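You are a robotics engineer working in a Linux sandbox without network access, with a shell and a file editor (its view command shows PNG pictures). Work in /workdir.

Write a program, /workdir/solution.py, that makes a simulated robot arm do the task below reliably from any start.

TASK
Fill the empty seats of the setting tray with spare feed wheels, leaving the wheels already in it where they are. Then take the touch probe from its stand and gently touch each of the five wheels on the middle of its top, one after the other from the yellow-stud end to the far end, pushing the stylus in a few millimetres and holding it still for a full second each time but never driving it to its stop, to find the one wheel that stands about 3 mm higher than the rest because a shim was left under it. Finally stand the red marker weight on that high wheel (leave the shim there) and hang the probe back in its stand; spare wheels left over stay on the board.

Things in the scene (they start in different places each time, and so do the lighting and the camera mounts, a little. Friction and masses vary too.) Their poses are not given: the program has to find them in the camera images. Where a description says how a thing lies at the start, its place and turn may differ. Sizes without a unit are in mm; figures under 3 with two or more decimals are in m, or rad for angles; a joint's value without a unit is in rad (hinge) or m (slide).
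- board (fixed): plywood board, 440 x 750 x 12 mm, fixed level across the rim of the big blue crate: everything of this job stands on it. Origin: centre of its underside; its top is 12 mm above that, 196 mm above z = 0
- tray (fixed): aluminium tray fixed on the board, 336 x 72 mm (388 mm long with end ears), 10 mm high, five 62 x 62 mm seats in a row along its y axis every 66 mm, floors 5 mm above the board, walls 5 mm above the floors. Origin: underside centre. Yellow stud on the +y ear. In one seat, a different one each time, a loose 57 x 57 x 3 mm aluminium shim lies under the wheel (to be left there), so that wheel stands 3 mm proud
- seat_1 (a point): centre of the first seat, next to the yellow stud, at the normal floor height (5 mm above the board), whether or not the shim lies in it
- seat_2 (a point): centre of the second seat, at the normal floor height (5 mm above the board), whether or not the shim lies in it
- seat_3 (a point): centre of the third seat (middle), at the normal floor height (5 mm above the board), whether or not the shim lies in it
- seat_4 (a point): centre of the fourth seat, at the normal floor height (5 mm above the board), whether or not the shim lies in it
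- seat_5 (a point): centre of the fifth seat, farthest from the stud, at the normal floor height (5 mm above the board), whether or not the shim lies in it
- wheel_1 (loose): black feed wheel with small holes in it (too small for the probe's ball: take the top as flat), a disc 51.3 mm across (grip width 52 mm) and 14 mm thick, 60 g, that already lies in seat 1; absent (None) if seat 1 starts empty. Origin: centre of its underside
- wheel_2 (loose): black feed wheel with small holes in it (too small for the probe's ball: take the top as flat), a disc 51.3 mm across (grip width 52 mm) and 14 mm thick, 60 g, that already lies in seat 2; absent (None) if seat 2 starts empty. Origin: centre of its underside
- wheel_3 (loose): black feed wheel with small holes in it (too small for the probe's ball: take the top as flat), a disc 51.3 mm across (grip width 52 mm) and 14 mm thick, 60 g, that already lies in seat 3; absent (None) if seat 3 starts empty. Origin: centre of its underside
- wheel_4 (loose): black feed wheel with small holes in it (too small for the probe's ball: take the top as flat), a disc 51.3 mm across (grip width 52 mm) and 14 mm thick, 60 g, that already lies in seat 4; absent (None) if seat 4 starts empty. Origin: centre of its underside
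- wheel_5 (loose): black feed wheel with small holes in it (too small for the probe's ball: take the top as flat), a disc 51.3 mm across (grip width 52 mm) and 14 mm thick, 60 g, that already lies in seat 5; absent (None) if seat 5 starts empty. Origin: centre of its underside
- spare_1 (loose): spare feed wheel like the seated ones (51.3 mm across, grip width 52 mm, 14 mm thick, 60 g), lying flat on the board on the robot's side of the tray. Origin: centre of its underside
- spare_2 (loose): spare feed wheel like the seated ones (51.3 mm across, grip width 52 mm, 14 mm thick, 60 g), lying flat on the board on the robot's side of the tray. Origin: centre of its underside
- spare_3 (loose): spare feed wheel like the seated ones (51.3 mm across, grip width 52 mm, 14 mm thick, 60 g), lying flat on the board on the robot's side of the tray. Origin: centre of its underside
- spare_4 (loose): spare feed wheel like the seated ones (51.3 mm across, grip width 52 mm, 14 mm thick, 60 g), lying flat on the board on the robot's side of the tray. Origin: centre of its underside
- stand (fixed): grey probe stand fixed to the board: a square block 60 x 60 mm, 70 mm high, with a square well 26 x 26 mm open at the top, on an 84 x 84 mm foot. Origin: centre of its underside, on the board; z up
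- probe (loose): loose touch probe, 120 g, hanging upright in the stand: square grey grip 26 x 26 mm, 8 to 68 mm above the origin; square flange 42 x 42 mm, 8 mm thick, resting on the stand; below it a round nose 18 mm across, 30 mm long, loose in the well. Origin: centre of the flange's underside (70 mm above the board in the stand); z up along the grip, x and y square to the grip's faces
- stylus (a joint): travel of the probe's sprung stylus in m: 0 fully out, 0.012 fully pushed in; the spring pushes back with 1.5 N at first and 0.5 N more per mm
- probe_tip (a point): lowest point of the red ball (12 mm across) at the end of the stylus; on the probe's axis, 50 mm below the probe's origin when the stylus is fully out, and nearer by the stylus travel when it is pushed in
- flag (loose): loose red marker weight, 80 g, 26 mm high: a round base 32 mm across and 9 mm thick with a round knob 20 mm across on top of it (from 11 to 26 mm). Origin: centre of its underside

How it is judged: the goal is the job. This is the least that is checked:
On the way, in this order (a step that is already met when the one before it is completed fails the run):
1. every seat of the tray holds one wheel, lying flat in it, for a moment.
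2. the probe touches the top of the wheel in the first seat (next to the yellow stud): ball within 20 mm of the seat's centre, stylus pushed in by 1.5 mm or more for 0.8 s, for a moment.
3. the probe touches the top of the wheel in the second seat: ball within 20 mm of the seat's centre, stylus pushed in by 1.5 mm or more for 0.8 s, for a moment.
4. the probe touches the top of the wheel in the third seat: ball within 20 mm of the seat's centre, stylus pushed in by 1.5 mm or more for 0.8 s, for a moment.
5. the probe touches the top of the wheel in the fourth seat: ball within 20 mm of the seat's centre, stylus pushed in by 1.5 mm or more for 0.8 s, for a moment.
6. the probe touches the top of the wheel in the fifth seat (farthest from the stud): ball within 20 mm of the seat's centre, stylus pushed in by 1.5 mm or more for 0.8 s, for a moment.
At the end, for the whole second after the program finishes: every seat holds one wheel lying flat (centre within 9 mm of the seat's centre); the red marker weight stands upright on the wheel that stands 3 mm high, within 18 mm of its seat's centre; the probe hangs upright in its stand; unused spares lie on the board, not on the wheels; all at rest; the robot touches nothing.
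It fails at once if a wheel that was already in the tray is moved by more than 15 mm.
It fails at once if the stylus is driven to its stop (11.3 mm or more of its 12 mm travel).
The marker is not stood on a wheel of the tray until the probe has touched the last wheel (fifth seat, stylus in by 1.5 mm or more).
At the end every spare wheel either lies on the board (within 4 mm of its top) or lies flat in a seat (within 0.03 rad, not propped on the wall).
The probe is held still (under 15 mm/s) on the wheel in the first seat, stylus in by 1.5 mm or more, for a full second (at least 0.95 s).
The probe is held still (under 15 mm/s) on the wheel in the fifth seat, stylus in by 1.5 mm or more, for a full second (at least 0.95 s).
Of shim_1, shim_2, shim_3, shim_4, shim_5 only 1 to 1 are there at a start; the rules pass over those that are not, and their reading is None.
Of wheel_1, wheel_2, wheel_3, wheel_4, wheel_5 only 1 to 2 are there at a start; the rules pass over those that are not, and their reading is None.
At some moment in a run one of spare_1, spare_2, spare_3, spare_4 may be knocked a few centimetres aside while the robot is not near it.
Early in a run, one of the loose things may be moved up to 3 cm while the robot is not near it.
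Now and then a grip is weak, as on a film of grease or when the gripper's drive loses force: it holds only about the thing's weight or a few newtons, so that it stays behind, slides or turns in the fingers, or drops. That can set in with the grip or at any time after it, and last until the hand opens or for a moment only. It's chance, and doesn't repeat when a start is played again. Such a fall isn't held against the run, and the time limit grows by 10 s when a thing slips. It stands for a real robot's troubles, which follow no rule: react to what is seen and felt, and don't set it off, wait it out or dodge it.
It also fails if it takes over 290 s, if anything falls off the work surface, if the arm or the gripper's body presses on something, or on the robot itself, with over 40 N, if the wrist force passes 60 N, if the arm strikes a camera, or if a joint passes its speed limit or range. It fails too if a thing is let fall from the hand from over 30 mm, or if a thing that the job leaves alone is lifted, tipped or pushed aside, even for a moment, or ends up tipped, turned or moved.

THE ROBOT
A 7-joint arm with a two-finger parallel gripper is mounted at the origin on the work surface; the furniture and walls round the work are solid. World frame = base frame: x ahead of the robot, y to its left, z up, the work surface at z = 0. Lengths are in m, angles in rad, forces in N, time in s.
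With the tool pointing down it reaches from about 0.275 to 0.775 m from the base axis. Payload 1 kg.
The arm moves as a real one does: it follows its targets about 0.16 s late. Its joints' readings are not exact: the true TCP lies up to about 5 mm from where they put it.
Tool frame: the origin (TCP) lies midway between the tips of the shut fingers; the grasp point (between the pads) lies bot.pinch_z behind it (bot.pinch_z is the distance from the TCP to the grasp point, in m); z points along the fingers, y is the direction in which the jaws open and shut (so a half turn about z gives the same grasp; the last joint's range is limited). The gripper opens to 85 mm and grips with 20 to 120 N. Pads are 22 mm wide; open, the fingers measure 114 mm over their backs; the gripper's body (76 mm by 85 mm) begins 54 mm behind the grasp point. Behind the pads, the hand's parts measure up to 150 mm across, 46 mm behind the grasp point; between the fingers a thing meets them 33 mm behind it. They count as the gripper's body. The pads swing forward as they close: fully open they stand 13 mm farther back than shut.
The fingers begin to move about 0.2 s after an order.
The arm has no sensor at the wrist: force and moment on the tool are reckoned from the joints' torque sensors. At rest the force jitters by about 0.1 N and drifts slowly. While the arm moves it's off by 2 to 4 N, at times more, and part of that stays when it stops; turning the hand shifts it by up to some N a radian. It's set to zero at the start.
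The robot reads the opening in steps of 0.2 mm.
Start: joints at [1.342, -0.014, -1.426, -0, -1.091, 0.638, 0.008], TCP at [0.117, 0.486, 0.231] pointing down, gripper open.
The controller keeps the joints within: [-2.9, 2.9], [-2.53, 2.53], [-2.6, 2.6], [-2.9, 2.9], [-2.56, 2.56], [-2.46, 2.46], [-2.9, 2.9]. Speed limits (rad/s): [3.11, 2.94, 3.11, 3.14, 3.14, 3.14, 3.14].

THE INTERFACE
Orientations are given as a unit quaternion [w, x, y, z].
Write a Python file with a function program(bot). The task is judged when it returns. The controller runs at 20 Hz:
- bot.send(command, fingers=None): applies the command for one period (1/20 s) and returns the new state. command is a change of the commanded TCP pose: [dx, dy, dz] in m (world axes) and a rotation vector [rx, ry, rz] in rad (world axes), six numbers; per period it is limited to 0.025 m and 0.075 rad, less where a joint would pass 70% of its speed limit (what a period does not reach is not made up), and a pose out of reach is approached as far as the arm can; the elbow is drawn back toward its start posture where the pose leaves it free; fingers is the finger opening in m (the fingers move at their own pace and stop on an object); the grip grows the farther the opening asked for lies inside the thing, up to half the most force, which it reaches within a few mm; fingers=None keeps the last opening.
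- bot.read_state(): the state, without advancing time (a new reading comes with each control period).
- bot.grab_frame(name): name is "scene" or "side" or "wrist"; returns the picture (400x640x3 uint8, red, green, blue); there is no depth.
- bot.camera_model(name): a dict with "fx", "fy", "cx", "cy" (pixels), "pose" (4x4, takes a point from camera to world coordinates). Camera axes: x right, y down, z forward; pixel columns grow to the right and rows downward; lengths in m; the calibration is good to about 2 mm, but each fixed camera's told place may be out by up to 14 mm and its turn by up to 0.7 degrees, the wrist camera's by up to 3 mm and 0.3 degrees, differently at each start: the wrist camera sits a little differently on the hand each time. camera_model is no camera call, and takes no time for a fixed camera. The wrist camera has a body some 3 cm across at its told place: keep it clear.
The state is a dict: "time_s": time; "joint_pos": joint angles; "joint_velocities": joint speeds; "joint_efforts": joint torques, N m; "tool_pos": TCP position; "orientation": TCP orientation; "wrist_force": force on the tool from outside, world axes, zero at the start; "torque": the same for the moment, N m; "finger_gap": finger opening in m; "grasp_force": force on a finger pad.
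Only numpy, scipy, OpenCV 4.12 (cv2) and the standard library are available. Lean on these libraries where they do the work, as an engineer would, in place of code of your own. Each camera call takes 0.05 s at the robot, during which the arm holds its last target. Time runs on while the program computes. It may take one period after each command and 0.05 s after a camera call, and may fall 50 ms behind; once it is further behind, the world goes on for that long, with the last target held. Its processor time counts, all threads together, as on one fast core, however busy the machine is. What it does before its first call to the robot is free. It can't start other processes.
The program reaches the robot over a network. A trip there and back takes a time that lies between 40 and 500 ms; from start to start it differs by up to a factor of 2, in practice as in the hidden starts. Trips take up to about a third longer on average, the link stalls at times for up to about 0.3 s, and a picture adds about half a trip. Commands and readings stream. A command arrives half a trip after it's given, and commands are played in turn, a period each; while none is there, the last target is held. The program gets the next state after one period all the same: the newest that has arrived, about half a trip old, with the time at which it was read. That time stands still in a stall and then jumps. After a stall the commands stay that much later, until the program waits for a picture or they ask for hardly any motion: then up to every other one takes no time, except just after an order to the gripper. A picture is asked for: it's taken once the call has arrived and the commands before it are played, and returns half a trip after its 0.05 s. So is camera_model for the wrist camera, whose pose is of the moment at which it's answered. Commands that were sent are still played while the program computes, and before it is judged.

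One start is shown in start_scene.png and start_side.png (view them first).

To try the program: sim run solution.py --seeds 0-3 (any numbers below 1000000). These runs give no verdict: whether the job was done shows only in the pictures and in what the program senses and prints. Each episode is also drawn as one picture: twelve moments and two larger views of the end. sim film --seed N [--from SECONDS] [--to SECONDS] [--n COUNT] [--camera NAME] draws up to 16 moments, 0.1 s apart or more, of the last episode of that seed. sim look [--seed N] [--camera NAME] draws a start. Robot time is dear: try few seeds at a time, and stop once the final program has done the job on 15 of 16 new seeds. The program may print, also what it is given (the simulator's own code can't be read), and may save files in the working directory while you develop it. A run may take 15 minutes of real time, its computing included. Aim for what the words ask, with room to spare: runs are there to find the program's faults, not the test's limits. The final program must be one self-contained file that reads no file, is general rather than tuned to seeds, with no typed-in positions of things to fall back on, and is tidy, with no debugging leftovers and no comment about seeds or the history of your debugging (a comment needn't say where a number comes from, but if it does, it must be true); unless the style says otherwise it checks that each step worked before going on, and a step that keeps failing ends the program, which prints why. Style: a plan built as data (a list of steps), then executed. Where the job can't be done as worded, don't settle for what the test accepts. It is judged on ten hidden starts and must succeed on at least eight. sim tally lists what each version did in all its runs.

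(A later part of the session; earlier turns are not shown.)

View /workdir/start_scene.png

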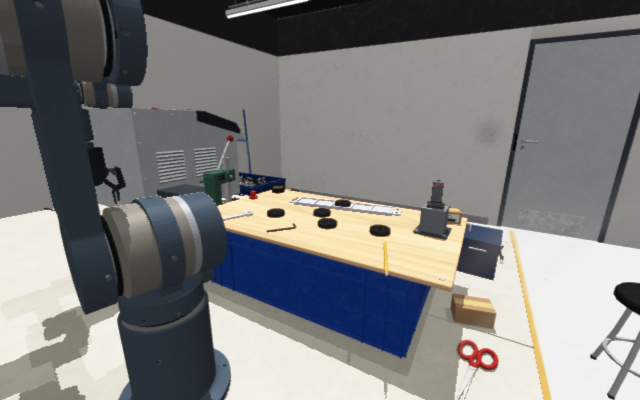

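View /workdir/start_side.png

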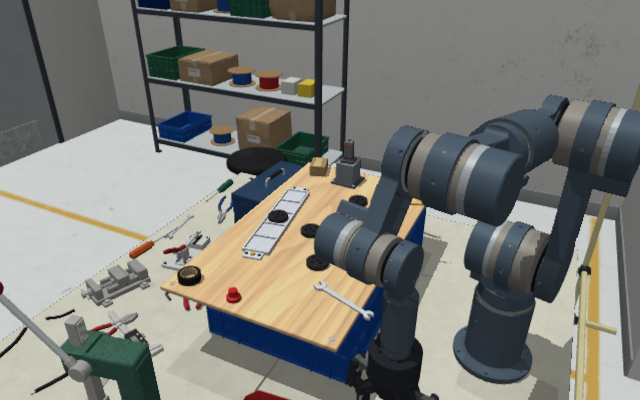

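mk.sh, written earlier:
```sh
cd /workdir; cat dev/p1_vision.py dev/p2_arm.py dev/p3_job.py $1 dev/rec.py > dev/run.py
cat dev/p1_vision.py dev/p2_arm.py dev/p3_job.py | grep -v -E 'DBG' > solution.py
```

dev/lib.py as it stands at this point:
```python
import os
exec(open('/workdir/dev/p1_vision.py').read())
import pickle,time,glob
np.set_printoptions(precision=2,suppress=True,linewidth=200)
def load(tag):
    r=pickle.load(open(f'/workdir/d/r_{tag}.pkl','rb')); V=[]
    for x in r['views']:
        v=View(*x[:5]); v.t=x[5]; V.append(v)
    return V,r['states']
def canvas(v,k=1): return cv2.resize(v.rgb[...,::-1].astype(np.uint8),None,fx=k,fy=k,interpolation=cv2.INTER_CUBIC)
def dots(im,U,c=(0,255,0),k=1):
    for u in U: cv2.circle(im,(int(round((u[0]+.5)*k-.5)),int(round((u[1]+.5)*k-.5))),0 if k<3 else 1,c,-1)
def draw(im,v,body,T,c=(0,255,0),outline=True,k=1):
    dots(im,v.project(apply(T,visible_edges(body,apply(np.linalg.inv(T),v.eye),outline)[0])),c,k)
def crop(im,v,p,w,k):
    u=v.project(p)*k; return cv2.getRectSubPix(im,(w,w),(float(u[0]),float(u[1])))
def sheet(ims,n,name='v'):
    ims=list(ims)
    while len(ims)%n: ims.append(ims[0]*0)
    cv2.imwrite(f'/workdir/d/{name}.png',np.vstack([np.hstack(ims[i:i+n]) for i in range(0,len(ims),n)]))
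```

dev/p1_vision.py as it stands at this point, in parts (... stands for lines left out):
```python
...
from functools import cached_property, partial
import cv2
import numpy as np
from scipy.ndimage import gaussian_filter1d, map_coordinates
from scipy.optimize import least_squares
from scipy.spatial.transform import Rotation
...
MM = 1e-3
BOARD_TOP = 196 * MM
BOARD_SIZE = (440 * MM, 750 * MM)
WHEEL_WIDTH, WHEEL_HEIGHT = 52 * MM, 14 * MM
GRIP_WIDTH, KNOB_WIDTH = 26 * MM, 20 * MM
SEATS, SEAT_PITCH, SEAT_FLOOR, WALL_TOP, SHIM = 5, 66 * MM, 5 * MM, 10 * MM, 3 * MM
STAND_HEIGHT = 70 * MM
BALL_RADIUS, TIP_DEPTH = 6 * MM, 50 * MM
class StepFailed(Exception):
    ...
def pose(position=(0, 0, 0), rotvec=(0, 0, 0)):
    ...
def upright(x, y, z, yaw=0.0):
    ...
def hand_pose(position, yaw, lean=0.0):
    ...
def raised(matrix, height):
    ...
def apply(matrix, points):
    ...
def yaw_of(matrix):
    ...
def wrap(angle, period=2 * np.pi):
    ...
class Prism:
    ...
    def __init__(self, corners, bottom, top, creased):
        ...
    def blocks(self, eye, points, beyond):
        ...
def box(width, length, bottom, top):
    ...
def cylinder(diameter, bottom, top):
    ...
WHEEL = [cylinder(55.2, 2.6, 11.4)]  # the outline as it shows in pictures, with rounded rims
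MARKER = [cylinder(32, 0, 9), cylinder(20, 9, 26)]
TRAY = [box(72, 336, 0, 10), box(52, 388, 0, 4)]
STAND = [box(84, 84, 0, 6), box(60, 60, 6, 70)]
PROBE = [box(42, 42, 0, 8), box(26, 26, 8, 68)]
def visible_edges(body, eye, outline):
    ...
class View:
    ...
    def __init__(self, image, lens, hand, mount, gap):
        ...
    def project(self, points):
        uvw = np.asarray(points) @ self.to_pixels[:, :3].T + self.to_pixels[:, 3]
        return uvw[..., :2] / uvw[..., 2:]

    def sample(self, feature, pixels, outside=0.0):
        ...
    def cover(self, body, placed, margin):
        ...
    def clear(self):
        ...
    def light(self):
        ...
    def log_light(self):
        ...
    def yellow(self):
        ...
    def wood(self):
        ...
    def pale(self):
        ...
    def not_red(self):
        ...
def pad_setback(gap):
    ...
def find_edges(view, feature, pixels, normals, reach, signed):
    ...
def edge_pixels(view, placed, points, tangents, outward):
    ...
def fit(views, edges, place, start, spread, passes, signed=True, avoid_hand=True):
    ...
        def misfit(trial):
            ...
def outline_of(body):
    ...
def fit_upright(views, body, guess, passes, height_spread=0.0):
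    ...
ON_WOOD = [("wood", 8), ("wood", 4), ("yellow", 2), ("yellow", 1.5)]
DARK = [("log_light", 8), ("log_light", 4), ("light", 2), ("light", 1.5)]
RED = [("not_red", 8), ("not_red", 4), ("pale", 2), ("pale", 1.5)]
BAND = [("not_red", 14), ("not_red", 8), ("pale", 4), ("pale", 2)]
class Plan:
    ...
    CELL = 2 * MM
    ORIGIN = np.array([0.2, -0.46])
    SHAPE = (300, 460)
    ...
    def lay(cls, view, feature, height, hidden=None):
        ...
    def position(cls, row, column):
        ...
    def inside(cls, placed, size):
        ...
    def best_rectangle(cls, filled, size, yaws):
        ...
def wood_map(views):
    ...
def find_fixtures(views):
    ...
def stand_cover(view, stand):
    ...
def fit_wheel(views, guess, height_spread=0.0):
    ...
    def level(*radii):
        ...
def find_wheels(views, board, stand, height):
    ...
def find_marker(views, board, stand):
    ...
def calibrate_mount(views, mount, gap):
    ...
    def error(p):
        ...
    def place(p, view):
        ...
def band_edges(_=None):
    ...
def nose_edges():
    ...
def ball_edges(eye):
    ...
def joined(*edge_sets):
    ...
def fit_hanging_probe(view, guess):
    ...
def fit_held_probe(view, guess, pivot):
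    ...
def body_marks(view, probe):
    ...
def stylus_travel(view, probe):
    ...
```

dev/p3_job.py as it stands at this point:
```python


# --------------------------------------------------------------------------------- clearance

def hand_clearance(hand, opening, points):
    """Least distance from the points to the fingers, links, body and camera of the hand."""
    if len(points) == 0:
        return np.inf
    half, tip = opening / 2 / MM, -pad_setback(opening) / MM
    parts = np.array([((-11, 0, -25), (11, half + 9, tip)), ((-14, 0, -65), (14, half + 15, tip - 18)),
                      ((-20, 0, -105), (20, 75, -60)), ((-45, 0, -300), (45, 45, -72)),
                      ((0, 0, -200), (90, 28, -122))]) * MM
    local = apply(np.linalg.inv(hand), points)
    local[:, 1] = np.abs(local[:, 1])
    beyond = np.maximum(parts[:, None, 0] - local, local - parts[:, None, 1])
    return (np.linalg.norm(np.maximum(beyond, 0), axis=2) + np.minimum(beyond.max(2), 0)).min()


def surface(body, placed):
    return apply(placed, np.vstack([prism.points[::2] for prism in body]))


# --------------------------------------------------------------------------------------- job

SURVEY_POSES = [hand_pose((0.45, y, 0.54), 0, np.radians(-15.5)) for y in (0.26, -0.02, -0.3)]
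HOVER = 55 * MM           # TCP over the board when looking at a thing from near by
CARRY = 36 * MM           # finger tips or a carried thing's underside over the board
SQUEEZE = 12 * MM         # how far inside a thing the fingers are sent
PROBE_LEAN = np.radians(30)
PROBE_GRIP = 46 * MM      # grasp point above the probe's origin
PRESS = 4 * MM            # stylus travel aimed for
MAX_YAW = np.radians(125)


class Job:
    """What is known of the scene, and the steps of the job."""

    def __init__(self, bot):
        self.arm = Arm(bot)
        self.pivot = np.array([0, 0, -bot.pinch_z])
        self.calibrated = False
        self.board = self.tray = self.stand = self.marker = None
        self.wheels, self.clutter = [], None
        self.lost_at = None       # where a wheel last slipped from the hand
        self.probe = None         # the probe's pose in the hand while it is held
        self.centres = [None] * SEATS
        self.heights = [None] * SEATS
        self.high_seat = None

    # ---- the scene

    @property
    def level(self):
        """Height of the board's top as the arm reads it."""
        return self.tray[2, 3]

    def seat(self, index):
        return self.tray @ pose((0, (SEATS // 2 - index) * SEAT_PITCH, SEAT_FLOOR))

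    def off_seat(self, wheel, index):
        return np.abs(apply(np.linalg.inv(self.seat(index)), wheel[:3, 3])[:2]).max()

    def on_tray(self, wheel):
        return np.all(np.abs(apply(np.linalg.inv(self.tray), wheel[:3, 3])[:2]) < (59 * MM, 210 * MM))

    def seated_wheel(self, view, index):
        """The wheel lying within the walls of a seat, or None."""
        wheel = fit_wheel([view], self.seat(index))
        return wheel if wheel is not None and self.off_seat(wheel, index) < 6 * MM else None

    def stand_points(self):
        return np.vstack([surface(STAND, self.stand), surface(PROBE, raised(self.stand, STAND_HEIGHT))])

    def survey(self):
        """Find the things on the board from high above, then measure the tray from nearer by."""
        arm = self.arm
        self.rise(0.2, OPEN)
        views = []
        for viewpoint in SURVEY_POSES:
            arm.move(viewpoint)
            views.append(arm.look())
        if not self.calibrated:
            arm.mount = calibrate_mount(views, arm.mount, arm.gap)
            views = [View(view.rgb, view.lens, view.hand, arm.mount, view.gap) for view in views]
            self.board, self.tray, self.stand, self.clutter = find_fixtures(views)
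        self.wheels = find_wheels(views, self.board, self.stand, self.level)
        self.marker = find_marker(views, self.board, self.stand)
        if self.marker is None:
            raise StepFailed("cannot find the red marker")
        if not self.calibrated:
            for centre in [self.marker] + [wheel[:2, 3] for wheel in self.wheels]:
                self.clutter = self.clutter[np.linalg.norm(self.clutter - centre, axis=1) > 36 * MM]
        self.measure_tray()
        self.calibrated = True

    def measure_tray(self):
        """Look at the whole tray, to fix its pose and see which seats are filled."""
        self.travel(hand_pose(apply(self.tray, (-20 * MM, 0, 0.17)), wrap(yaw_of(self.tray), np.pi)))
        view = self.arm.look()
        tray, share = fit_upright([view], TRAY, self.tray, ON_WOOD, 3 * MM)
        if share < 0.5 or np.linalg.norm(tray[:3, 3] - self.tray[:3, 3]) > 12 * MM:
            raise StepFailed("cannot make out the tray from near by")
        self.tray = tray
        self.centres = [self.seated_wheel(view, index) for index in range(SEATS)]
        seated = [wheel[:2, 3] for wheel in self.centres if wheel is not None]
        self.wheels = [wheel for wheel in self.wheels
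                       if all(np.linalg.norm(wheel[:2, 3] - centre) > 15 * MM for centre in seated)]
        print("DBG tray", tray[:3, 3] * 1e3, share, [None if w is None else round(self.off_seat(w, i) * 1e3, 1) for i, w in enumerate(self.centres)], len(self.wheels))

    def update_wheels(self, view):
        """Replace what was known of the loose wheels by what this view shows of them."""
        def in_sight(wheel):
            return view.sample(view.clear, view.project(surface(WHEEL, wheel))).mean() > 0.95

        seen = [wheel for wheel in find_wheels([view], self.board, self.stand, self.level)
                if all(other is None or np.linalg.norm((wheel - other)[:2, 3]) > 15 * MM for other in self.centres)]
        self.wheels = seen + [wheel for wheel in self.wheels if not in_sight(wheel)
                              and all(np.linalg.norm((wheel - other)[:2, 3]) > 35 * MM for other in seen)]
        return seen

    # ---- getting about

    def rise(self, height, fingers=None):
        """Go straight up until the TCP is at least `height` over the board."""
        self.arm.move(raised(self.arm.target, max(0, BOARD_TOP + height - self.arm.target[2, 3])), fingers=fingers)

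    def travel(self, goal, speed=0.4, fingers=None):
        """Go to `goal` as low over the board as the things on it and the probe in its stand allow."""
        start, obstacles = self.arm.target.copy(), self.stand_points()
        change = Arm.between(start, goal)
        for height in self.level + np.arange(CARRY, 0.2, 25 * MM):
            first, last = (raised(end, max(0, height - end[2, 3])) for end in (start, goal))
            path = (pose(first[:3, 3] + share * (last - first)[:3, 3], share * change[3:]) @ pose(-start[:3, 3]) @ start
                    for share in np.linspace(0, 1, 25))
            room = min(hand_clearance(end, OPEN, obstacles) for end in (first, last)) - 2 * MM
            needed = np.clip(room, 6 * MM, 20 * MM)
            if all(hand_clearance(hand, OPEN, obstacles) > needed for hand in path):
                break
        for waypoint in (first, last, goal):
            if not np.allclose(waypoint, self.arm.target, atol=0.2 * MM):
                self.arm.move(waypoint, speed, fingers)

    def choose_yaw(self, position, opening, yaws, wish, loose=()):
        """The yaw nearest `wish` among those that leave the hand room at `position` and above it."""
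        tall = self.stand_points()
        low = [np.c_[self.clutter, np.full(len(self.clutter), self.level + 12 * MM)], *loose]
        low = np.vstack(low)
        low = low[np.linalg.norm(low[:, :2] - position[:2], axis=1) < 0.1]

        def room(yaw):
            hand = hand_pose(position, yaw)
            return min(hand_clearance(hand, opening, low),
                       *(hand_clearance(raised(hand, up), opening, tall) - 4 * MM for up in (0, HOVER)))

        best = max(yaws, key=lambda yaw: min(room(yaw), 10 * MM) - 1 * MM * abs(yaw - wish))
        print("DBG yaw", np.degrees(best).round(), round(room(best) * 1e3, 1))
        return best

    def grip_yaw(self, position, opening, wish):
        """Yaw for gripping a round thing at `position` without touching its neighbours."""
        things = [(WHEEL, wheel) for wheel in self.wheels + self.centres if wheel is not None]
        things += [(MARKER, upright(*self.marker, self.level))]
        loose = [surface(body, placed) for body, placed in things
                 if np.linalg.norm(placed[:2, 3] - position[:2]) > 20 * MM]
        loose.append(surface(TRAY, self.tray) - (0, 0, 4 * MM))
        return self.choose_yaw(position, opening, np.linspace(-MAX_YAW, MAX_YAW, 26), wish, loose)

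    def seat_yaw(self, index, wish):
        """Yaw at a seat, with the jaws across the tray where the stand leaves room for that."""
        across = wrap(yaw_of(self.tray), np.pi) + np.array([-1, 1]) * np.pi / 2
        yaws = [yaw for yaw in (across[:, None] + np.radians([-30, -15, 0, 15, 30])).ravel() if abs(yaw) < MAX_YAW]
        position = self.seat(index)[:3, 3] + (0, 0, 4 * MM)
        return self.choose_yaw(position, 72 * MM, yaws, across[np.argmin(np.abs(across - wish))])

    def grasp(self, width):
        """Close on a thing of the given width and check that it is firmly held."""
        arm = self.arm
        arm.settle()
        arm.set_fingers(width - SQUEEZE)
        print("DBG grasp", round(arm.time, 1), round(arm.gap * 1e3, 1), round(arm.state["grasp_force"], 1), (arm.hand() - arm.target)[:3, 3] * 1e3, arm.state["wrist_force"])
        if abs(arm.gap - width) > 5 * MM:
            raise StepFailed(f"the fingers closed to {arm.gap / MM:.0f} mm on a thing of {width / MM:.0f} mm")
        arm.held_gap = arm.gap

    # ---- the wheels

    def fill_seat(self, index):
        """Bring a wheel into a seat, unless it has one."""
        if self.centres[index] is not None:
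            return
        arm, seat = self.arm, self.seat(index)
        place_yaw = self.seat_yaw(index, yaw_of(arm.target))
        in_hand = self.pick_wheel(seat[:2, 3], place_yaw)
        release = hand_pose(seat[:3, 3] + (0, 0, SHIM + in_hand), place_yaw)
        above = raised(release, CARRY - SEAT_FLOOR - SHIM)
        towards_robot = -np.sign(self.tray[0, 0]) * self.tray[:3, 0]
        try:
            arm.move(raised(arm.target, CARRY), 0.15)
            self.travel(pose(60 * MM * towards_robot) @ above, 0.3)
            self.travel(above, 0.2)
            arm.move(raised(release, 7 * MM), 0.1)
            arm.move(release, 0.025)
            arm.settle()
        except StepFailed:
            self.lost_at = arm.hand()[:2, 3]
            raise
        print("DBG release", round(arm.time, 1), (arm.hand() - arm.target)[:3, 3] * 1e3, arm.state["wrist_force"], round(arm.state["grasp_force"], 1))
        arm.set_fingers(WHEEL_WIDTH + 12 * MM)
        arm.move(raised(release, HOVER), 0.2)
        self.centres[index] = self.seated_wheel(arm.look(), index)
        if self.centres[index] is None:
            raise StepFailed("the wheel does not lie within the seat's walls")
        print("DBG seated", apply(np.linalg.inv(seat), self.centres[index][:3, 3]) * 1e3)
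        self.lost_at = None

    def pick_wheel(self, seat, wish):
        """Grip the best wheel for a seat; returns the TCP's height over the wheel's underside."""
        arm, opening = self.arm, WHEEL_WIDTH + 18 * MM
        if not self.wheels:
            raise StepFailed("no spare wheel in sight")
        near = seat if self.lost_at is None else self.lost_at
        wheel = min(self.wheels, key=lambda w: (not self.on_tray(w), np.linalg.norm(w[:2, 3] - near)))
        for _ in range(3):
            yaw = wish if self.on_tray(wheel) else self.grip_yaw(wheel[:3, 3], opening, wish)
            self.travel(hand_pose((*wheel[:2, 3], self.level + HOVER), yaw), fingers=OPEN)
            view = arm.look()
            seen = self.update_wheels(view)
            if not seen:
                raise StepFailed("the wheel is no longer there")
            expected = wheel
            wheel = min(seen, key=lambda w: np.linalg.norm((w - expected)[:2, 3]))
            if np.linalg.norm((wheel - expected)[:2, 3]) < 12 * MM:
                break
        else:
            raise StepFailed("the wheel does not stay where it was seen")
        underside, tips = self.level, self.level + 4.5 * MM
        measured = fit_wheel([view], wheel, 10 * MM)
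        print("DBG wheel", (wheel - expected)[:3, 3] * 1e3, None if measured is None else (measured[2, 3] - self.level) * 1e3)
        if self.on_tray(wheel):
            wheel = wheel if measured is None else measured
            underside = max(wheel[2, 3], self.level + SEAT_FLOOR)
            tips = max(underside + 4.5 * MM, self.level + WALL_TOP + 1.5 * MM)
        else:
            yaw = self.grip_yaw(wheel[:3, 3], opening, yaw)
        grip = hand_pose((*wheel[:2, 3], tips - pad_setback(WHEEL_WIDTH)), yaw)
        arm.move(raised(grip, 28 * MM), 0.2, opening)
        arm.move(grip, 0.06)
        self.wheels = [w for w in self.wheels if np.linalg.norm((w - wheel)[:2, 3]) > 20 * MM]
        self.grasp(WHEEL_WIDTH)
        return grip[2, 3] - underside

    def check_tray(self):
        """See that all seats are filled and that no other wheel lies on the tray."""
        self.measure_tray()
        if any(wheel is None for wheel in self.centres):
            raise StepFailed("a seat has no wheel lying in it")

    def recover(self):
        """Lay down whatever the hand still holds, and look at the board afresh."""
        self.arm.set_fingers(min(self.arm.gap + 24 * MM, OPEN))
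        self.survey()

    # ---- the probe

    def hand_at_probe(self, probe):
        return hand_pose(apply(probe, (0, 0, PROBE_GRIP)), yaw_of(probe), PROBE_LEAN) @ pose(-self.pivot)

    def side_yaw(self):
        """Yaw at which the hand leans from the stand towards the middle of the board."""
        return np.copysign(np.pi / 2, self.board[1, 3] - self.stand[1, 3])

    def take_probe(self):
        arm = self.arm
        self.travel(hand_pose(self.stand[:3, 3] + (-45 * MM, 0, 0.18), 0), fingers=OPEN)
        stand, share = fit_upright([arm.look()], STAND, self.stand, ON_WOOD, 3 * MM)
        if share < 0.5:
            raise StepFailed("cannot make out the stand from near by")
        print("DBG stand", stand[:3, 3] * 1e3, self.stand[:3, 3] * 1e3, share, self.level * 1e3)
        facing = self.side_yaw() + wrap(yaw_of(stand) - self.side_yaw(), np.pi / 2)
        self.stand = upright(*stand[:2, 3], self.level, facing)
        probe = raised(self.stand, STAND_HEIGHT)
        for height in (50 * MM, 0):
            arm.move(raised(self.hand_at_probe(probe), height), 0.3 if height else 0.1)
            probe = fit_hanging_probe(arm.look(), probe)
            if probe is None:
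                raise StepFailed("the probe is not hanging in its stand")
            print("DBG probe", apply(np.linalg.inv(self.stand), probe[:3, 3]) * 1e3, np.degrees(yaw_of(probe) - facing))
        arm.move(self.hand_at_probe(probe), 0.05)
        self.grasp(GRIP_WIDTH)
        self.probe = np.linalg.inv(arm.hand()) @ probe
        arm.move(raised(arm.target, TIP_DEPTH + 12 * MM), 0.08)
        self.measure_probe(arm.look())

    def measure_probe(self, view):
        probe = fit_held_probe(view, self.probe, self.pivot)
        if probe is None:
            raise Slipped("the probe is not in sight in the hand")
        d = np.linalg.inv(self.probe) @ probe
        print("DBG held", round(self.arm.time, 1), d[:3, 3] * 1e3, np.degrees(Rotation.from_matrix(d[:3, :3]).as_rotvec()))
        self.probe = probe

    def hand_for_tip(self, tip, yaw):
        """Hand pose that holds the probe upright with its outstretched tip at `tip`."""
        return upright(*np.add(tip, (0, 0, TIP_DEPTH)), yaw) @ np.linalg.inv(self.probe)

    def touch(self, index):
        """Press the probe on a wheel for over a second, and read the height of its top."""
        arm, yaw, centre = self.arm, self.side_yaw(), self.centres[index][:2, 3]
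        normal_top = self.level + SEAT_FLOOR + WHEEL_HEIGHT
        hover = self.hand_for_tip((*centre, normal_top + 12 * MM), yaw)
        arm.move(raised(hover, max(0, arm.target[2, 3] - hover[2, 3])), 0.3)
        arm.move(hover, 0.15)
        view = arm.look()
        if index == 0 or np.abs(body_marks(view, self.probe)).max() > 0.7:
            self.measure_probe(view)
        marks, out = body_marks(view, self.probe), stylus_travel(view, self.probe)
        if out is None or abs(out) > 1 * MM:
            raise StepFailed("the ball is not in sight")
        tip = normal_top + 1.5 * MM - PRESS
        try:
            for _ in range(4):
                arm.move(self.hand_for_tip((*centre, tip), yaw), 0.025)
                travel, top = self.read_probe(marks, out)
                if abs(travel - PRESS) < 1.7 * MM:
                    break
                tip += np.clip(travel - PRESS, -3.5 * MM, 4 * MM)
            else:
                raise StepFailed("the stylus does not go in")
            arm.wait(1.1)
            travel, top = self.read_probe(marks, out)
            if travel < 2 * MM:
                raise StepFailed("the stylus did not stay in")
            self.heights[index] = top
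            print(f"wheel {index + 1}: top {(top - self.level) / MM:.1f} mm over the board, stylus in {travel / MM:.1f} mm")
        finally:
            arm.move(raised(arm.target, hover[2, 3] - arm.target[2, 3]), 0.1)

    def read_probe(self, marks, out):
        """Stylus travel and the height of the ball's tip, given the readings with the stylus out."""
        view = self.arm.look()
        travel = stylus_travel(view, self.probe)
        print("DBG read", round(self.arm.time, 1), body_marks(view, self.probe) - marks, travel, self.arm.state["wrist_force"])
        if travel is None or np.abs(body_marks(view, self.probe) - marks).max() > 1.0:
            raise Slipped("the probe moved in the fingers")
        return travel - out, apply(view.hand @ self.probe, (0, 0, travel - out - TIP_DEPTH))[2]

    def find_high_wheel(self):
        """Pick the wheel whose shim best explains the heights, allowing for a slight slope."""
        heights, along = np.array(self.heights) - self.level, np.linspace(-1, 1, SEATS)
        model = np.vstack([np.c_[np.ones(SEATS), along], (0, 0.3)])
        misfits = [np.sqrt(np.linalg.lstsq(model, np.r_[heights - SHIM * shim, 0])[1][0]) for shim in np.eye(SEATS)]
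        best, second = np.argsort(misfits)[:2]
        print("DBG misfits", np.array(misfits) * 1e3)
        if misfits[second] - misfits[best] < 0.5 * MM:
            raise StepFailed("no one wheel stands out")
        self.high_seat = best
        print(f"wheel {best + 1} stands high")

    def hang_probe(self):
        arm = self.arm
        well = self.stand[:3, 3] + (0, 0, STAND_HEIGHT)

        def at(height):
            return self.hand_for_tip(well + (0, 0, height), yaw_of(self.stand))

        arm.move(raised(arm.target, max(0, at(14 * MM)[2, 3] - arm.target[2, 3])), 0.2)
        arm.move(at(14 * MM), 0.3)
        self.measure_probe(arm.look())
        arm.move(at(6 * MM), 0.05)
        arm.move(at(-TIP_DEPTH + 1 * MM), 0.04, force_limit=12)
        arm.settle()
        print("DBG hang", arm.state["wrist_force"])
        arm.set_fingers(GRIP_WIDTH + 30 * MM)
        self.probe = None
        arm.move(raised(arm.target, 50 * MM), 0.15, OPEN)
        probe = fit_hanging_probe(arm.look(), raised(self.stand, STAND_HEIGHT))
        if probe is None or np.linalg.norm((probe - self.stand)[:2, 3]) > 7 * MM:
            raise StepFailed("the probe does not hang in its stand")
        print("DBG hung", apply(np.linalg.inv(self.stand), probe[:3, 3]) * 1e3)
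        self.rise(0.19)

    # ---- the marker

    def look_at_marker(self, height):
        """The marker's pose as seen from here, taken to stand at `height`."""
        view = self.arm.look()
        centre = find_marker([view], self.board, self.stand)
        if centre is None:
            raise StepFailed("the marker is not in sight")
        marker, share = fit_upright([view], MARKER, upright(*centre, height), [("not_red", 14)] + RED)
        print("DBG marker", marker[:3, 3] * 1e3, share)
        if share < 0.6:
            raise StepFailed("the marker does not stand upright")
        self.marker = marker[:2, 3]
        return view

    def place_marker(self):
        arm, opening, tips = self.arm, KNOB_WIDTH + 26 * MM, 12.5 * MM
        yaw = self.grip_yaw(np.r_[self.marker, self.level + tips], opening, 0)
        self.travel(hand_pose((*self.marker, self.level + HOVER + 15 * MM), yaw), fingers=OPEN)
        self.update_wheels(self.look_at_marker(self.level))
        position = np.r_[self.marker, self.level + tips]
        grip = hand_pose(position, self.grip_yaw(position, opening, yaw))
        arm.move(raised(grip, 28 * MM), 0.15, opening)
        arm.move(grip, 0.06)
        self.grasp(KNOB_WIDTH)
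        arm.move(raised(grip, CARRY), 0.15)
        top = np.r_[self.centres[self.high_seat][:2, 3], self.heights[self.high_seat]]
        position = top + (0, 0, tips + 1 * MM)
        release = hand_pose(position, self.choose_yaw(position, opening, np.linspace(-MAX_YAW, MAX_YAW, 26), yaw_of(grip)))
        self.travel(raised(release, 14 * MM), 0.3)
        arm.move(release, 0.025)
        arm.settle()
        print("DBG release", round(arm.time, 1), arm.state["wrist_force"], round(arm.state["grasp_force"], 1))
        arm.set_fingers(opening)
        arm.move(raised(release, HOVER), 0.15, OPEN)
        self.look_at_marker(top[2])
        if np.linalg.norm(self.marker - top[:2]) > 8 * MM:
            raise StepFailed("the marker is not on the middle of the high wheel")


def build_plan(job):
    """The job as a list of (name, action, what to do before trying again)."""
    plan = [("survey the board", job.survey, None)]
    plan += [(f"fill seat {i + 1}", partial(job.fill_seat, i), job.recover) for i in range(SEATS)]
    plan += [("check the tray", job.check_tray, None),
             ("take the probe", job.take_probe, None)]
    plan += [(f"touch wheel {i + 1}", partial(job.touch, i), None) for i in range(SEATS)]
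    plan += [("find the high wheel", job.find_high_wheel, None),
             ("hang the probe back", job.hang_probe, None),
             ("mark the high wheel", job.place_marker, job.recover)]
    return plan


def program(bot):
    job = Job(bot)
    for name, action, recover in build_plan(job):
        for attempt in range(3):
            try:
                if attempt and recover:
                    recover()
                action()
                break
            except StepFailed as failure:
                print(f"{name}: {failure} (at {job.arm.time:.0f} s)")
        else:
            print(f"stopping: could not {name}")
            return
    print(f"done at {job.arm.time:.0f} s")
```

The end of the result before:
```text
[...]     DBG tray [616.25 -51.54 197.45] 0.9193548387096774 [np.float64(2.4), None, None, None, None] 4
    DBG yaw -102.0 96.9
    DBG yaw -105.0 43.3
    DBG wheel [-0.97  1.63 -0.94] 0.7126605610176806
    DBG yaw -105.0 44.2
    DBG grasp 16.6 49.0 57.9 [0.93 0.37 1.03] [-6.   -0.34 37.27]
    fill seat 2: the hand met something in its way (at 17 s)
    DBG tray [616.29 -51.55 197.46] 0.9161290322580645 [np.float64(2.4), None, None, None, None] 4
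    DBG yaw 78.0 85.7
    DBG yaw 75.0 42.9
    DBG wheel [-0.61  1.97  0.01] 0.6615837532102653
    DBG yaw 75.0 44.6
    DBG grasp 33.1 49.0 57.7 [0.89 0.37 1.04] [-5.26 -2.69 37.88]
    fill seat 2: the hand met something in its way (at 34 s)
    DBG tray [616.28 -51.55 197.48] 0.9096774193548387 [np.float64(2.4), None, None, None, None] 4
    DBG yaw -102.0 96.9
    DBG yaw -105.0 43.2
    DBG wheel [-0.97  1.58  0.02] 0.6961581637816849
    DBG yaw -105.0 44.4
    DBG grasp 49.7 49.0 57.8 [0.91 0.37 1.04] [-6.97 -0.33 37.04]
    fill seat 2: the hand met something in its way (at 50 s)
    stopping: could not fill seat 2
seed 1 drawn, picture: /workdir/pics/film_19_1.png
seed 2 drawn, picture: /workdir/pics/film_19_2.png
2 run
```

```bash
cd /workdir; python3 - <<'E'
exec(open('dev/lib.py').read())
V,S=load(14146)
for s in S:
    if 27.6<s['time_s']<30.6: print(round(s['time_s'],2),round(s['finger_gap']*1e3,1),round(s['grasp_force'],1),s['wrist_force'],round(s['tool_pos'][2]*1e3,2),round(s['target'][2,3]*1e3,2))
v=V[4];print(v.t)
sheet([canvas(V[3]),canvas(v)],2)
_f=fit_upright
def fit_upright(*a):
    r=_f(*a);print(a[2][:2,3],r[0][:2,3],r[1]);return r
b,tr,st,_=find_fixtures(V[5:8]); print(len(find_wheels([v],b,st,.1974)))
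E
sim film --seed 1 --from 28 --to 30.5 --n 6 --camera wrist
```

View /workdir/d/v.png

```text
27.65 70.0 0.0 [1.24 2.34 0.41] 234.44 224.41
27.7 70.0 0.0 [2.96 2.38 0.51] 230.97 222.66
27.75 70.0 0.0 [0.9  3.18 0.42] 228.64 220.41
27.8 70.0 0.0 [1.82 2.69 0.98] 227.29 217.8
27.85 70.0 0.0 [1.87 2.96 0.2 ] 226.39 214.94
27.9 70.0 0.0 [ 2.22  2.75 -0.68] 225.39 211.96
27.95 70.0 0.0 [1.41 2.86 0.08] 223.94 208.98
28.0 70.0 0.0 [2.2  1.55 1.43] 221.97 206.13
28.05 70.0 0.0 [2.82 1.14 0.2 ] 219.58 203.51
28.1 70.0 0.0 [2.32 2.66 0.52] 216.96 201.27
28.15 70.0 0.0 [1.8  2.14 0.12] 214.29 199.51
28.2 70.0 0.0 [ 2.66  2.68 -0.59] 211.61 198.37
28.25 70.0 0.0 [1.79 1.77 0.67] 208.8 197.96
28.3 70.0 0.0 [ 2.28  2.75 -0.41] 206.03 197.96
28.35 70.0 0.0 [2.63 1.52 0.97] 203.54 197.96
28.4 70.0 0.0 [2.6  1.21 0.1 ] 201.56 197.96
28.45 70.0 0.0 [1.17 1.09 0.27] 200.23 197.96
28.5 70.0 0.0 [1.61 1.54 0.6 ] 199.5 197.96
28.55 70.0 0.0 [1.22 1.72 0.01] 199.2 197.96
28.6 70.0 0.0 [1.9  1.65 0.09] 199.1 197.96
28.65 70.0 0.0 [ 1.32  1.86 -0.1 ] 199.04 197.96
28.7 70.0 0.0 [ 1.58  1.97 -0.63] 198.98 197.96
28.75 70.0 0.0 [ 1.54  1.8  -0.59] 198.93 197.96
28.8 70.0 0.0 [ 1.7   1.75 -0.28] 198.87 197.96
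28.85 70.0 0.0 [ 1.53  2.04 -0.64] 198.82 197.96
28.9 70.0 0.0 [ 1.8   2.48 -0.72] 198.76 197.96
28.95 64.3 0.0 [ 1.9   2.44 -1.21] 198.71 197.96
29.0 57.0 0.0 [ 2.07  2.62 -0.63] 198.67 197.96
29.05 49.8 36.4 [-1.48  0.53 30.07] 198.8 197.96
29.1 49.0 59.0 [-0.08  1.06 34.78] 199.0 197.96
29.15 49.0 59.0 [ 0.21  1.27 34.55] 199.0 197.96
29.2 49.0 59.0 [ 0.16  1.19 34.75] 199.0 197.96
29.25 49.0 59.0 [ 0.11  1.22 34.7 ] 199.0 197.96
29.3 49.0 59.0 [ 0.07  1.24 34.6 ] 199.0 197.96
29.35 49.0 59.0 [ 0.03  1.1  34.52] 199.0 199.2
29.4 49.0 59.0 [ 0.03  1.23 34.58] 199.0 202.51
29.45 49.0 58.9 [ 0.07  1.17 34.24] 199.0 207.3
29.5 49.0 58.1 [-0.96  0.86 26.59] 199.05 212.97
29.55 48.8 59.8 [ 1.69  1.81 11.92] 199.17 218.95
29.6 48.6 61.9 [ 2.58  2.89 -0.99] 199.6 224.63
29.65 48.6 61.9 [ 1.42  1.77 -1.23] 201.22 223.53
29.7 48.6 61.9 [ 1.38  1.3  -1.93] 204.75 220.65
29.75 48.6 61.9 [ 1.04  2.09 -1.31] 209.88 216.56
29.8 48.6 61.9 [ 1.9   1.41 -1.77] 215.03 211.89
29.85 48.6 61.9 [ 2.37  2.11 -0.24] 218.38 207.21
29.9 48.6 61.9 [ 1.64  1.94 -1.71] 219.08 203.13
29.95 48.6 61.9 [ 2.42  2.15 -0.58] 218.68 200.24
30.0 48.6 61.9 [1.54 1.81 0.06] 216.71 199.14
30.05 48.6 61.9 [0.11 1.82 1.15] 213.11 199.14
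30.1 48.6 61.9 [ 0.78  2.81 -0.26] 208.82 199.14
30.15 48.6 61.9 [ 1.42  2.62 -1.21] 205.0 199.14
30.2 48.6 61.9 [ 2.03  3.24 -2.12] 202.33 199.14
30.25 48.6 61.9 [ 1.75  3.77 -1.  ] 200.93 199.14
30.3 48.6 61.9 [ 1.24  2.99 -1.16] 200.5 199.14
30.35 54.5 0.0 [1.68 2.87 0.56] 200.53 199.14
30.4 61.7 0.0 [2.25 3.82 0.38] 200.56 199.14
30.45 68.8 0.0 [2.9  4.03 0.12] 200.56 199.14
30.5 72.5 0.0 [2.87 4.31 0.26] 200.57 199.14
30.55 72.5 0.0 [2.55 3.95 0.15] 200.57 200.57
8.5833
[0.6  0.05] [0.6  0.05] 0.8781818181818182
[ 0.49 -0.32] [ 0.49 -0.32] 1.0
[0.45 0.07] [0.45 0.07] 1.0
[0.45 0.21] [0.45 0.21] 1.0
[0.58 0.12] [0.58 0.12] 0.8703703703703703
[ 0.52 -0.09] [ 0.52 -0.09] 0.9444444444444444
[ 0.54 -0.23] [ 0.54 -0.23] 0.9444444444444444
[0.67 0.29] [0.67 0.29] 0.7037037037037037
[0.66 0.28] [0.67 0.29] 0.6296296296296297
5
picture: /workdir/pics/part_0_1.png
```

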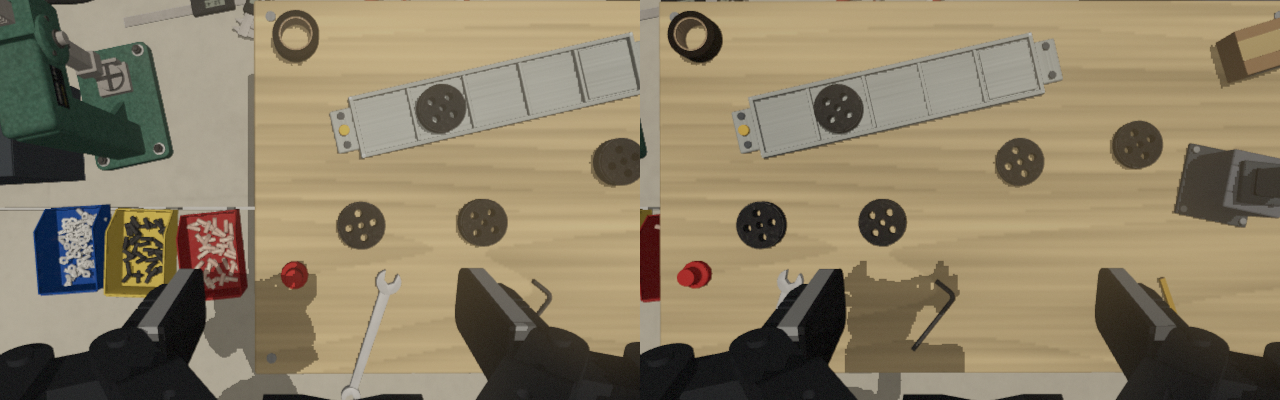

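```bash
cd /workdir; python3 - <<'E'
exec(open('dev/lib.py').read())
V,S=load(14146)
v=V[7];print(v.t)
sheet([canvas(V[6]),canvas(v),canvas(V[12]),canvas(V[13])],2)
b,tr,st,_=find_fixtures(V[3:6])
_f=fit_upright
def fit_upright(*a):
    r=_f(*a);print(a[2][:2,3]*1e3,r[0][:2,3]*1e3,r[1]);return r
print(len(find_wheels([v],b,st,.1974)))
E
```

View /workdir/d/v.png

```text
14.2083
0
```

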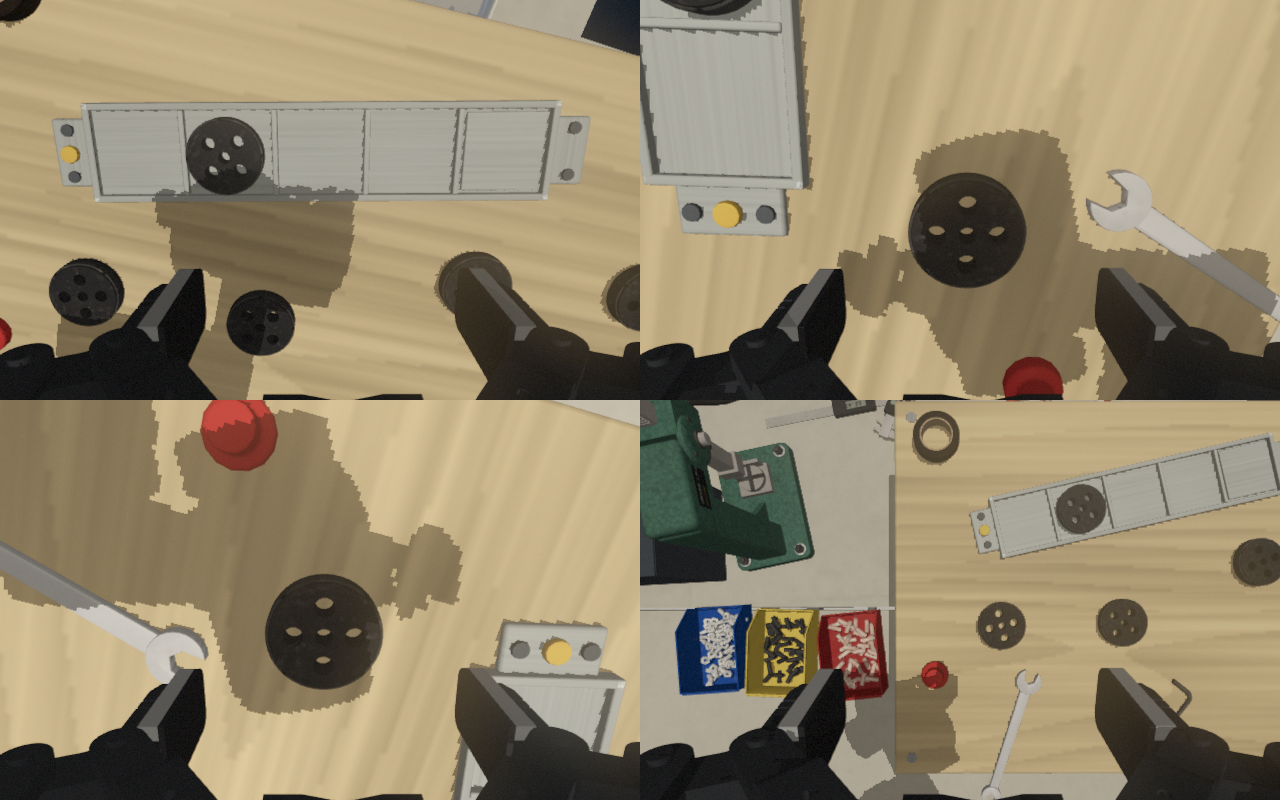

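```bash
cd /workdir; python3 - <<'E'
s=open('dev/p1_vision.py').read()
s=s.replace("return uvw[..., :2] / uvw[..., 2:]","return uvw[..., :2] / np.maximum(uvw[..., 2:], 10 * MM)")
open('dev/p1_vision.py','w').write(s)
s=open('dev/p3_job.py').read()
a=s.index('    def grasp(self');b=s.index('    # ---- the wheels')
s=s[:a]+'''    def grasp(self, width):
        """Close on a thing of the given width, and check that it is between the fingers.

        The pads swing forward as they squeeze, so the hand rises a little while the grip builds up.
        """
        arm = self.arm
        arm.settle()
        arm.set_fingers(width - 2 * MM)
        print("DBG touch", round(arm.time, 1), round(arm.gap * 1e3, 1), round(arm.state["grasp_force"], 1), (arm.hand() - arm.target)[:3, 3] * 1e3, arm.state["wrist_force"])
        arm.move(raised(arm.target, 1 * MM), fingers=width - SQUEEZE, force_limit=None)
        arm.wait(0.7)
        print("DBG grasp", round(arm.time, 1), round(arm.gap * 1e3, 1), round(arm.state["grasp_force"], 1), (arm.hand() - arm.target)[:3, 3] * 1e3, arm.state["wrist_force"])
        if abs(arm.gap - width) > 6 * MM:
            raise StepFailed(f"the fingers closed to {arm.gap / MM:.0f} mm on a thing of {width / MM:.0f} mm")
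        arm.held_gap = arm.gap

'''+s[b:]
s=s.replace("arm.move(raised(arm.target, CARRY), 0.15)","arm.move(raised(arm.target, CARRY), 0.15, force_limit=None)")
s=s.replace("arm.move(raised(grip, CARRY), 0.15)","arm.move(raised(grip, CARRY), 0.15, force_limit=None)")
s=s.replace("TIP_DEPTH + 12 * MM), 0.08)","TIP_DEPTH + 12 * MM), 0.08, force_limit=None)")
s=s.replace("SQUEEZE = 12 * MM ","SQUEEZE = 14 * MM ")
open('dev/p3_job.py','w').write(s)
E
sh dev/mk.sh; sim run dev/run.py --seeds 1-2
```

```text
seed 1: ran (133.97 s, 1.06 s of it while the program computed)
  peaks (forces smoothed over 0.04 s; joint_speed as a share of its limit): {'wrist_N': 38.89, 'joint_speed': 0.48}
  printed:
    tag 14146
    DBG tray [598.94  53.56 197.38] 0.896774193548387 [None, np.float64(2.5), None, None, None] 4
    DBG yaw -77.0 386.6
    DBG yaw -75.0 15.1
    DBG wheel [-0.05 -0.4   0.45] 0.8884894474962268
    DBG yaw -75.0 15.0
    DBG touch 16.0 50.8 8.8 [0.58 0.67 0.74] [-6.86  4.42  8.18]
    DBG grasp 16.8 49.0 57.6 [0.64 0.69 0.14] [-9.07  2.62 25.02]
    DBG release 19.5 [-0.1   0.35  1.  ] [-4.84  3.98 -0.84] 61.9
    DBG seated [ 0.36 -0.02  0.  ]
    DBG yaw -77.0 269.2
    DBG yaw -75.0 46.7
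    DBG wheel [-0.37  0.34  0.45] 1.0234399184619047
    DBG yaw -75.0 46.9
    DBG touch 24.9 50.8 7.5 [0.21 0.08 0.72] [-6.19  5.29  8.19]
    DBG grasp 25.7 48.8 56.0 [0.32 0.13 0.09] [-11.7    3.31  35.2 ]
    DBG release 28.5 [-0.09  0.38  1.  ] [-4.64  4.05  0.3 ] 61.9
    DBG seated [0.22 0.52 0.  ]
    DBG yaw -77.0 214.2
    DBG yaw -75.0 27.1
    DBG wheel [-0.3   0.13  0.45] 0.676534646470689
    DBG yaw -75.0 27.4
    DBG touch 33.7 50.8 6.8 [0.23 0.06 0.82] [-6.36  4.82  8.31]
    DBG grasp 34.6 49.0 57.7 [0.32 0.04 0.15] [-10.73   6.81  36.48]
    DBG release 37.3 [-0.08  0.52  0.99] [-4.69  5.4  -0.66] 61.9
    DBG seated [0.25 0.72 0.  ]
    DBG yaw -77.0 167.1
    DBG yaw -75.0 8.3
    DBG wheel [0.32 0.57 0.45] 0.797256196771956
    DBG yaw -75.0 9.0
    DBG touch 43.0 50.8 7.5 [ 0.34 -0.02  1.03] [-7.11  5.21  6.22]
    DBG grasp 43.8 48.8 58.4 [ 0.48 -0.07  0.39] [-9.23  7.01 30.96]
    fill seat 5: the arm does not reach its target (at 51 s)
    DBG tray [598.9   53.71 197.15] 0.9032258064516129 [np.float64(0.6), np.float64(2.5), np.float64(0.7), None, np.float64(0.8)] 1
    DBG tray [598.84  53.37 197.61] 0.896774193548387 [np.float64(0.6), np.float64(2.5), np.float64(0.7), np.float64(5.5), np.float64(1.0)] 0
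    DBG stand [ 493.51 -322.15  196.32] [ 493.37 -322.05  196.93] 1.0 197.605339292166
    DBG probe [ 1.61  0.77 70.  ] 5.413001736493965
    DBG probe [ 1.39  0.59 70.  ] 4.466594817874402
    DBG touch 72.1 25.3 59.0 [-0.5   0.04 -0.66] [1.1  3.13 1.24]
    DBG grasp 72.9 25.3 58.9 [-0.29 -0.42 -0.4 ] [1.21 2.68 0.81]
    DBG held 74.7 [-1.41 -0.05  0.89] [-0.28  0.03 -0.68]
    DBG held 78.4 [0.04 0.03 0.  ] [-0.03  0.01 -0.26]
    DBG read 79.8 [0.01 0.09] 0.0014531662112699177 [0.72 2.84 2.58]
    DBG read 80.5 [0.02 0.16] 0.0042880725344334675 [1.62 4.   3.28]
    DBG read 81.9 [0.1  0.03] 0.004397378052603096 [2.27 4.57 3.12]
    wheel 1: top 17.6 mm over the board, stylus in 4.3 mm
    DBG read 84.8 [0.01 0.19] 0.0014610711345066007 [0.79 2.58 1.84]
    DBG read 85.5 [0.03 0.23] 0.004205055528134596 [1.34 3.2  3.48]
    DBG read 86.8 [0.02 0.1 ] 0.004330631291936009 [0.94 3.79 3.21]
    wheel 2: top 17.7 mm over the board, stylus in 4.3 mm
    DBG read 89.7 [-0.07  0.15] 0.0015764563253137407 [2.03 3.27 2.67]
    DBG read 90.4 [0.03 0.13] 0.004258332783821142 [1.2  3.01 2.76]
    DBG read 91.8 [0.06 0.05] 0.004428736789388024 [2.16 3.69 3.12]
    wheel 3: top 17.7 mm over the board, stylus in 4.3 mm
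    DBG read 94.7 [0.01 0.17] 0.001649827763878319 [0.18 2.53 3.16]
    DBG read 95.4 [-0.01  0.17] 0.004239430245091682 [2.02 2.95 4.86]
    DBG read 96.8 [0.02 0.02] 0.004415251645132998 [1.42 2.9  4.11]
    wheel 4: top 17.9 mm over the board, stylus in 4.3 mm
    DBG read 99.7 [0.05 0.2 ] 0.005198119195600694 [1.33 0.62 2.16]
    DBG read 101.1 [0.09 0.18] 0.0057418209766040874 [0.96 1.61 4.07]
    wheel 5: top 21.1 mm over the board, stylus in 5.7 mm
    DBG misfits [2.07 3.25 3.92 4.21 0.13]
    wheel 5 stands high
    DBG held 104.0 [ 0.01 -0.02  0.05] [0.01 0.02 0.08]
    DBG hang [ 0.45  2.28 -0.01]
    DBG hung [ 0.92  0.07 70.  ]
    DBG yaw -5.0 60.7
    DBG marker [391.25 289.24 197.61] 0.5967741935483871
    mark the high wheel: the marker does not stand upright (at 112 s)
    DBG tray [598.92  53.71 197.16] 0.9 [np.float64(1.2), np.float64(3.2), np.float64(1.0), None, np.float64(0.9)] 1
    DBG yaw -5.0 60.7
    DBG marker [390.8  289.05 197.16] 0.6290322580645161
    DBG yaw -5.0 62.8
    DBG touch 125.5 18.6 64.0 [ 0.52  0.46 -0.2 ] [-7.96 -6.57 39.02]
    DBG grasp 126.4 17.6 85.0 [ 0.48  0.42 -0.97] [-3.73 -3.53 23.93]
    DBG yaw -5.0 166.5
    DBG release 130.1 [-4.27  2.74 -0.41] 82.4
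    DBG marker [627.77 -74.03 218.69] 0.7096774193548387
    done at 133 s
seed 2: ran (74.07 s, 0.77 s of it while the program computed)
  peaks (forces smoothed over 0.04 s; joint_speed as a share of its limit): {'wrist_N': 35.7, 'joint_speed': 0.43}
  printed:
    tag 21438
    DBG tray [616.25 -51.54 197.45] 0.9193548387096774 [np.float64(2.4), None, None, None, None] 4
    DBG yaw -102.0 96.9
    DBG yaw -105.0 43.3
    DBG wheel [-0.97  1.63 -0.94] 0.6989829922230961
    DBG yaw -105.0 44.2
    DBG touch 16.3 50.4 17.4 [0.79 0.35 0.77] [-4.38  0.31 15.43]
    DBG grasp 17.1 48.8 57.5 [0.77 0.35 0.13] [-3.66 -0.01 26.23]
    DBG release 20.1 [-0.09  0.33  1.11] [-2.58  0.35 -1.96] 61.9
    DBG seated [ 0.05 -0.01  0.  ]
    DBG yaw -102.0 161.2
    DBG yaw -105.0 26.7
    DBG wheel [-0.3  -0.02  0.  ] 0.7279083888538096
    DBG yaw -105.0 26.5
    DBG touch 25.9 50.4 15.5 [0.28 0.31 0.81] [-5.14  0.56 15.5 ]
    DBG grasp 26.7 49.0 56.3 [0.33 0.31 0.09] [-10.23   0.76  34.23]
    DBG release 29.6 [-0.08  0.36  1.11] [-3.05  0.18 -0.09] 61.8
    DBG seated [0.1  0.05 0.  ]
    DBG yaw -102.0 225.8
    DBG yaw -105.0 55.9
    DBG wheel [-0.53  1.23 -0.94] 0.31830382421815795
    DBG yaw -105.0 55.6
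    DBG touch 35.5 50.4 14.9 [0.43 0.15 0.97] [-3.43  1.01 13.17]
    DBG grasp 36.4 50.6 4.1 [ 0.39  0.18 -0.3 ] [-3.39  0.07 -0.62]
    fill seat 4: it fell out of the fingers (at 37 s)
    DBG tray [616.28 -51.55 197.45] 0.9129032258064517 [np.float64(2.4), np.float64(0.6), None, None, None] 3
    DBG yaw 78.0 194.2
    DBG wheel [ 0.4 -0.6  0. ] 5.404904993670023
    DBG touch 53.3 50.4 18.6 [0.58 0.48 0.71] [-4.31  0.88 17.27]
    DBG grasp 54.2 48.6 59.2 [0.22 0.56 0.1 ] [-3.52  0.51 24.24]
    DBG release 56.9 [-0.05  0.53  1.1 ] [ 0.65 -1.14 -1.44] 61.9
    DBG seated [ 0.45 -0.79  0.  ]
    DBG yaw 78.0 256.6
    DBG yaw 75.0 56.4
    DBG wheel [-0.22  1.56 -0.  ] 0.7329017697642881
    DBG yaw 75.0 55.3
    DBG touch 62.8 50.2 11.5 [0.37 0.07 0.91] [-0.97 -0.05  8.25]
    DBG grasp 63.7 48.6 58.8 [0.47 0.01 0.21] [-2.75  2.07 31.99]
    DBG release 66.5 [-0.01  0.24  1.44] [-1.39 -0.9   8.79] 62.7
    DBG seated [-0.03 -0.48  0.  ]
    DBG tray [616.09 -51.76 197.38] 0.9129032258064517 [np.float64(2.4), np.float64(0.7), None, np.float64(1.1), np.float64(1.5)] 1
    check the tray: a seat has no wheel lying in it (at 72 s)
    DBG tray [615.99 -51.74 197.22] 0.9193548387096774 [np.float64(2.4), np.float64(0.7), None, np.float64(1.1), np.float64(1.5)] 1
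    check the tray: a seat has no wheel lying in it (at 72 s)
    DBG tray [616.46 -51.73 198.57] 0.9096774193548387 [np.float64(2.4), np.float64(0.7), None, np.float64(1.1), np.float64(1.5)] 1
    check the tray: a seat has no wheel lying in it (at 73 s)
    stopping: could not check the tray
seed 1 drawn, picture: /workdir/pics/film_21_1.png
seed 2 drawn, picture: /workdir/pics/film_21_2.png
2 run
```

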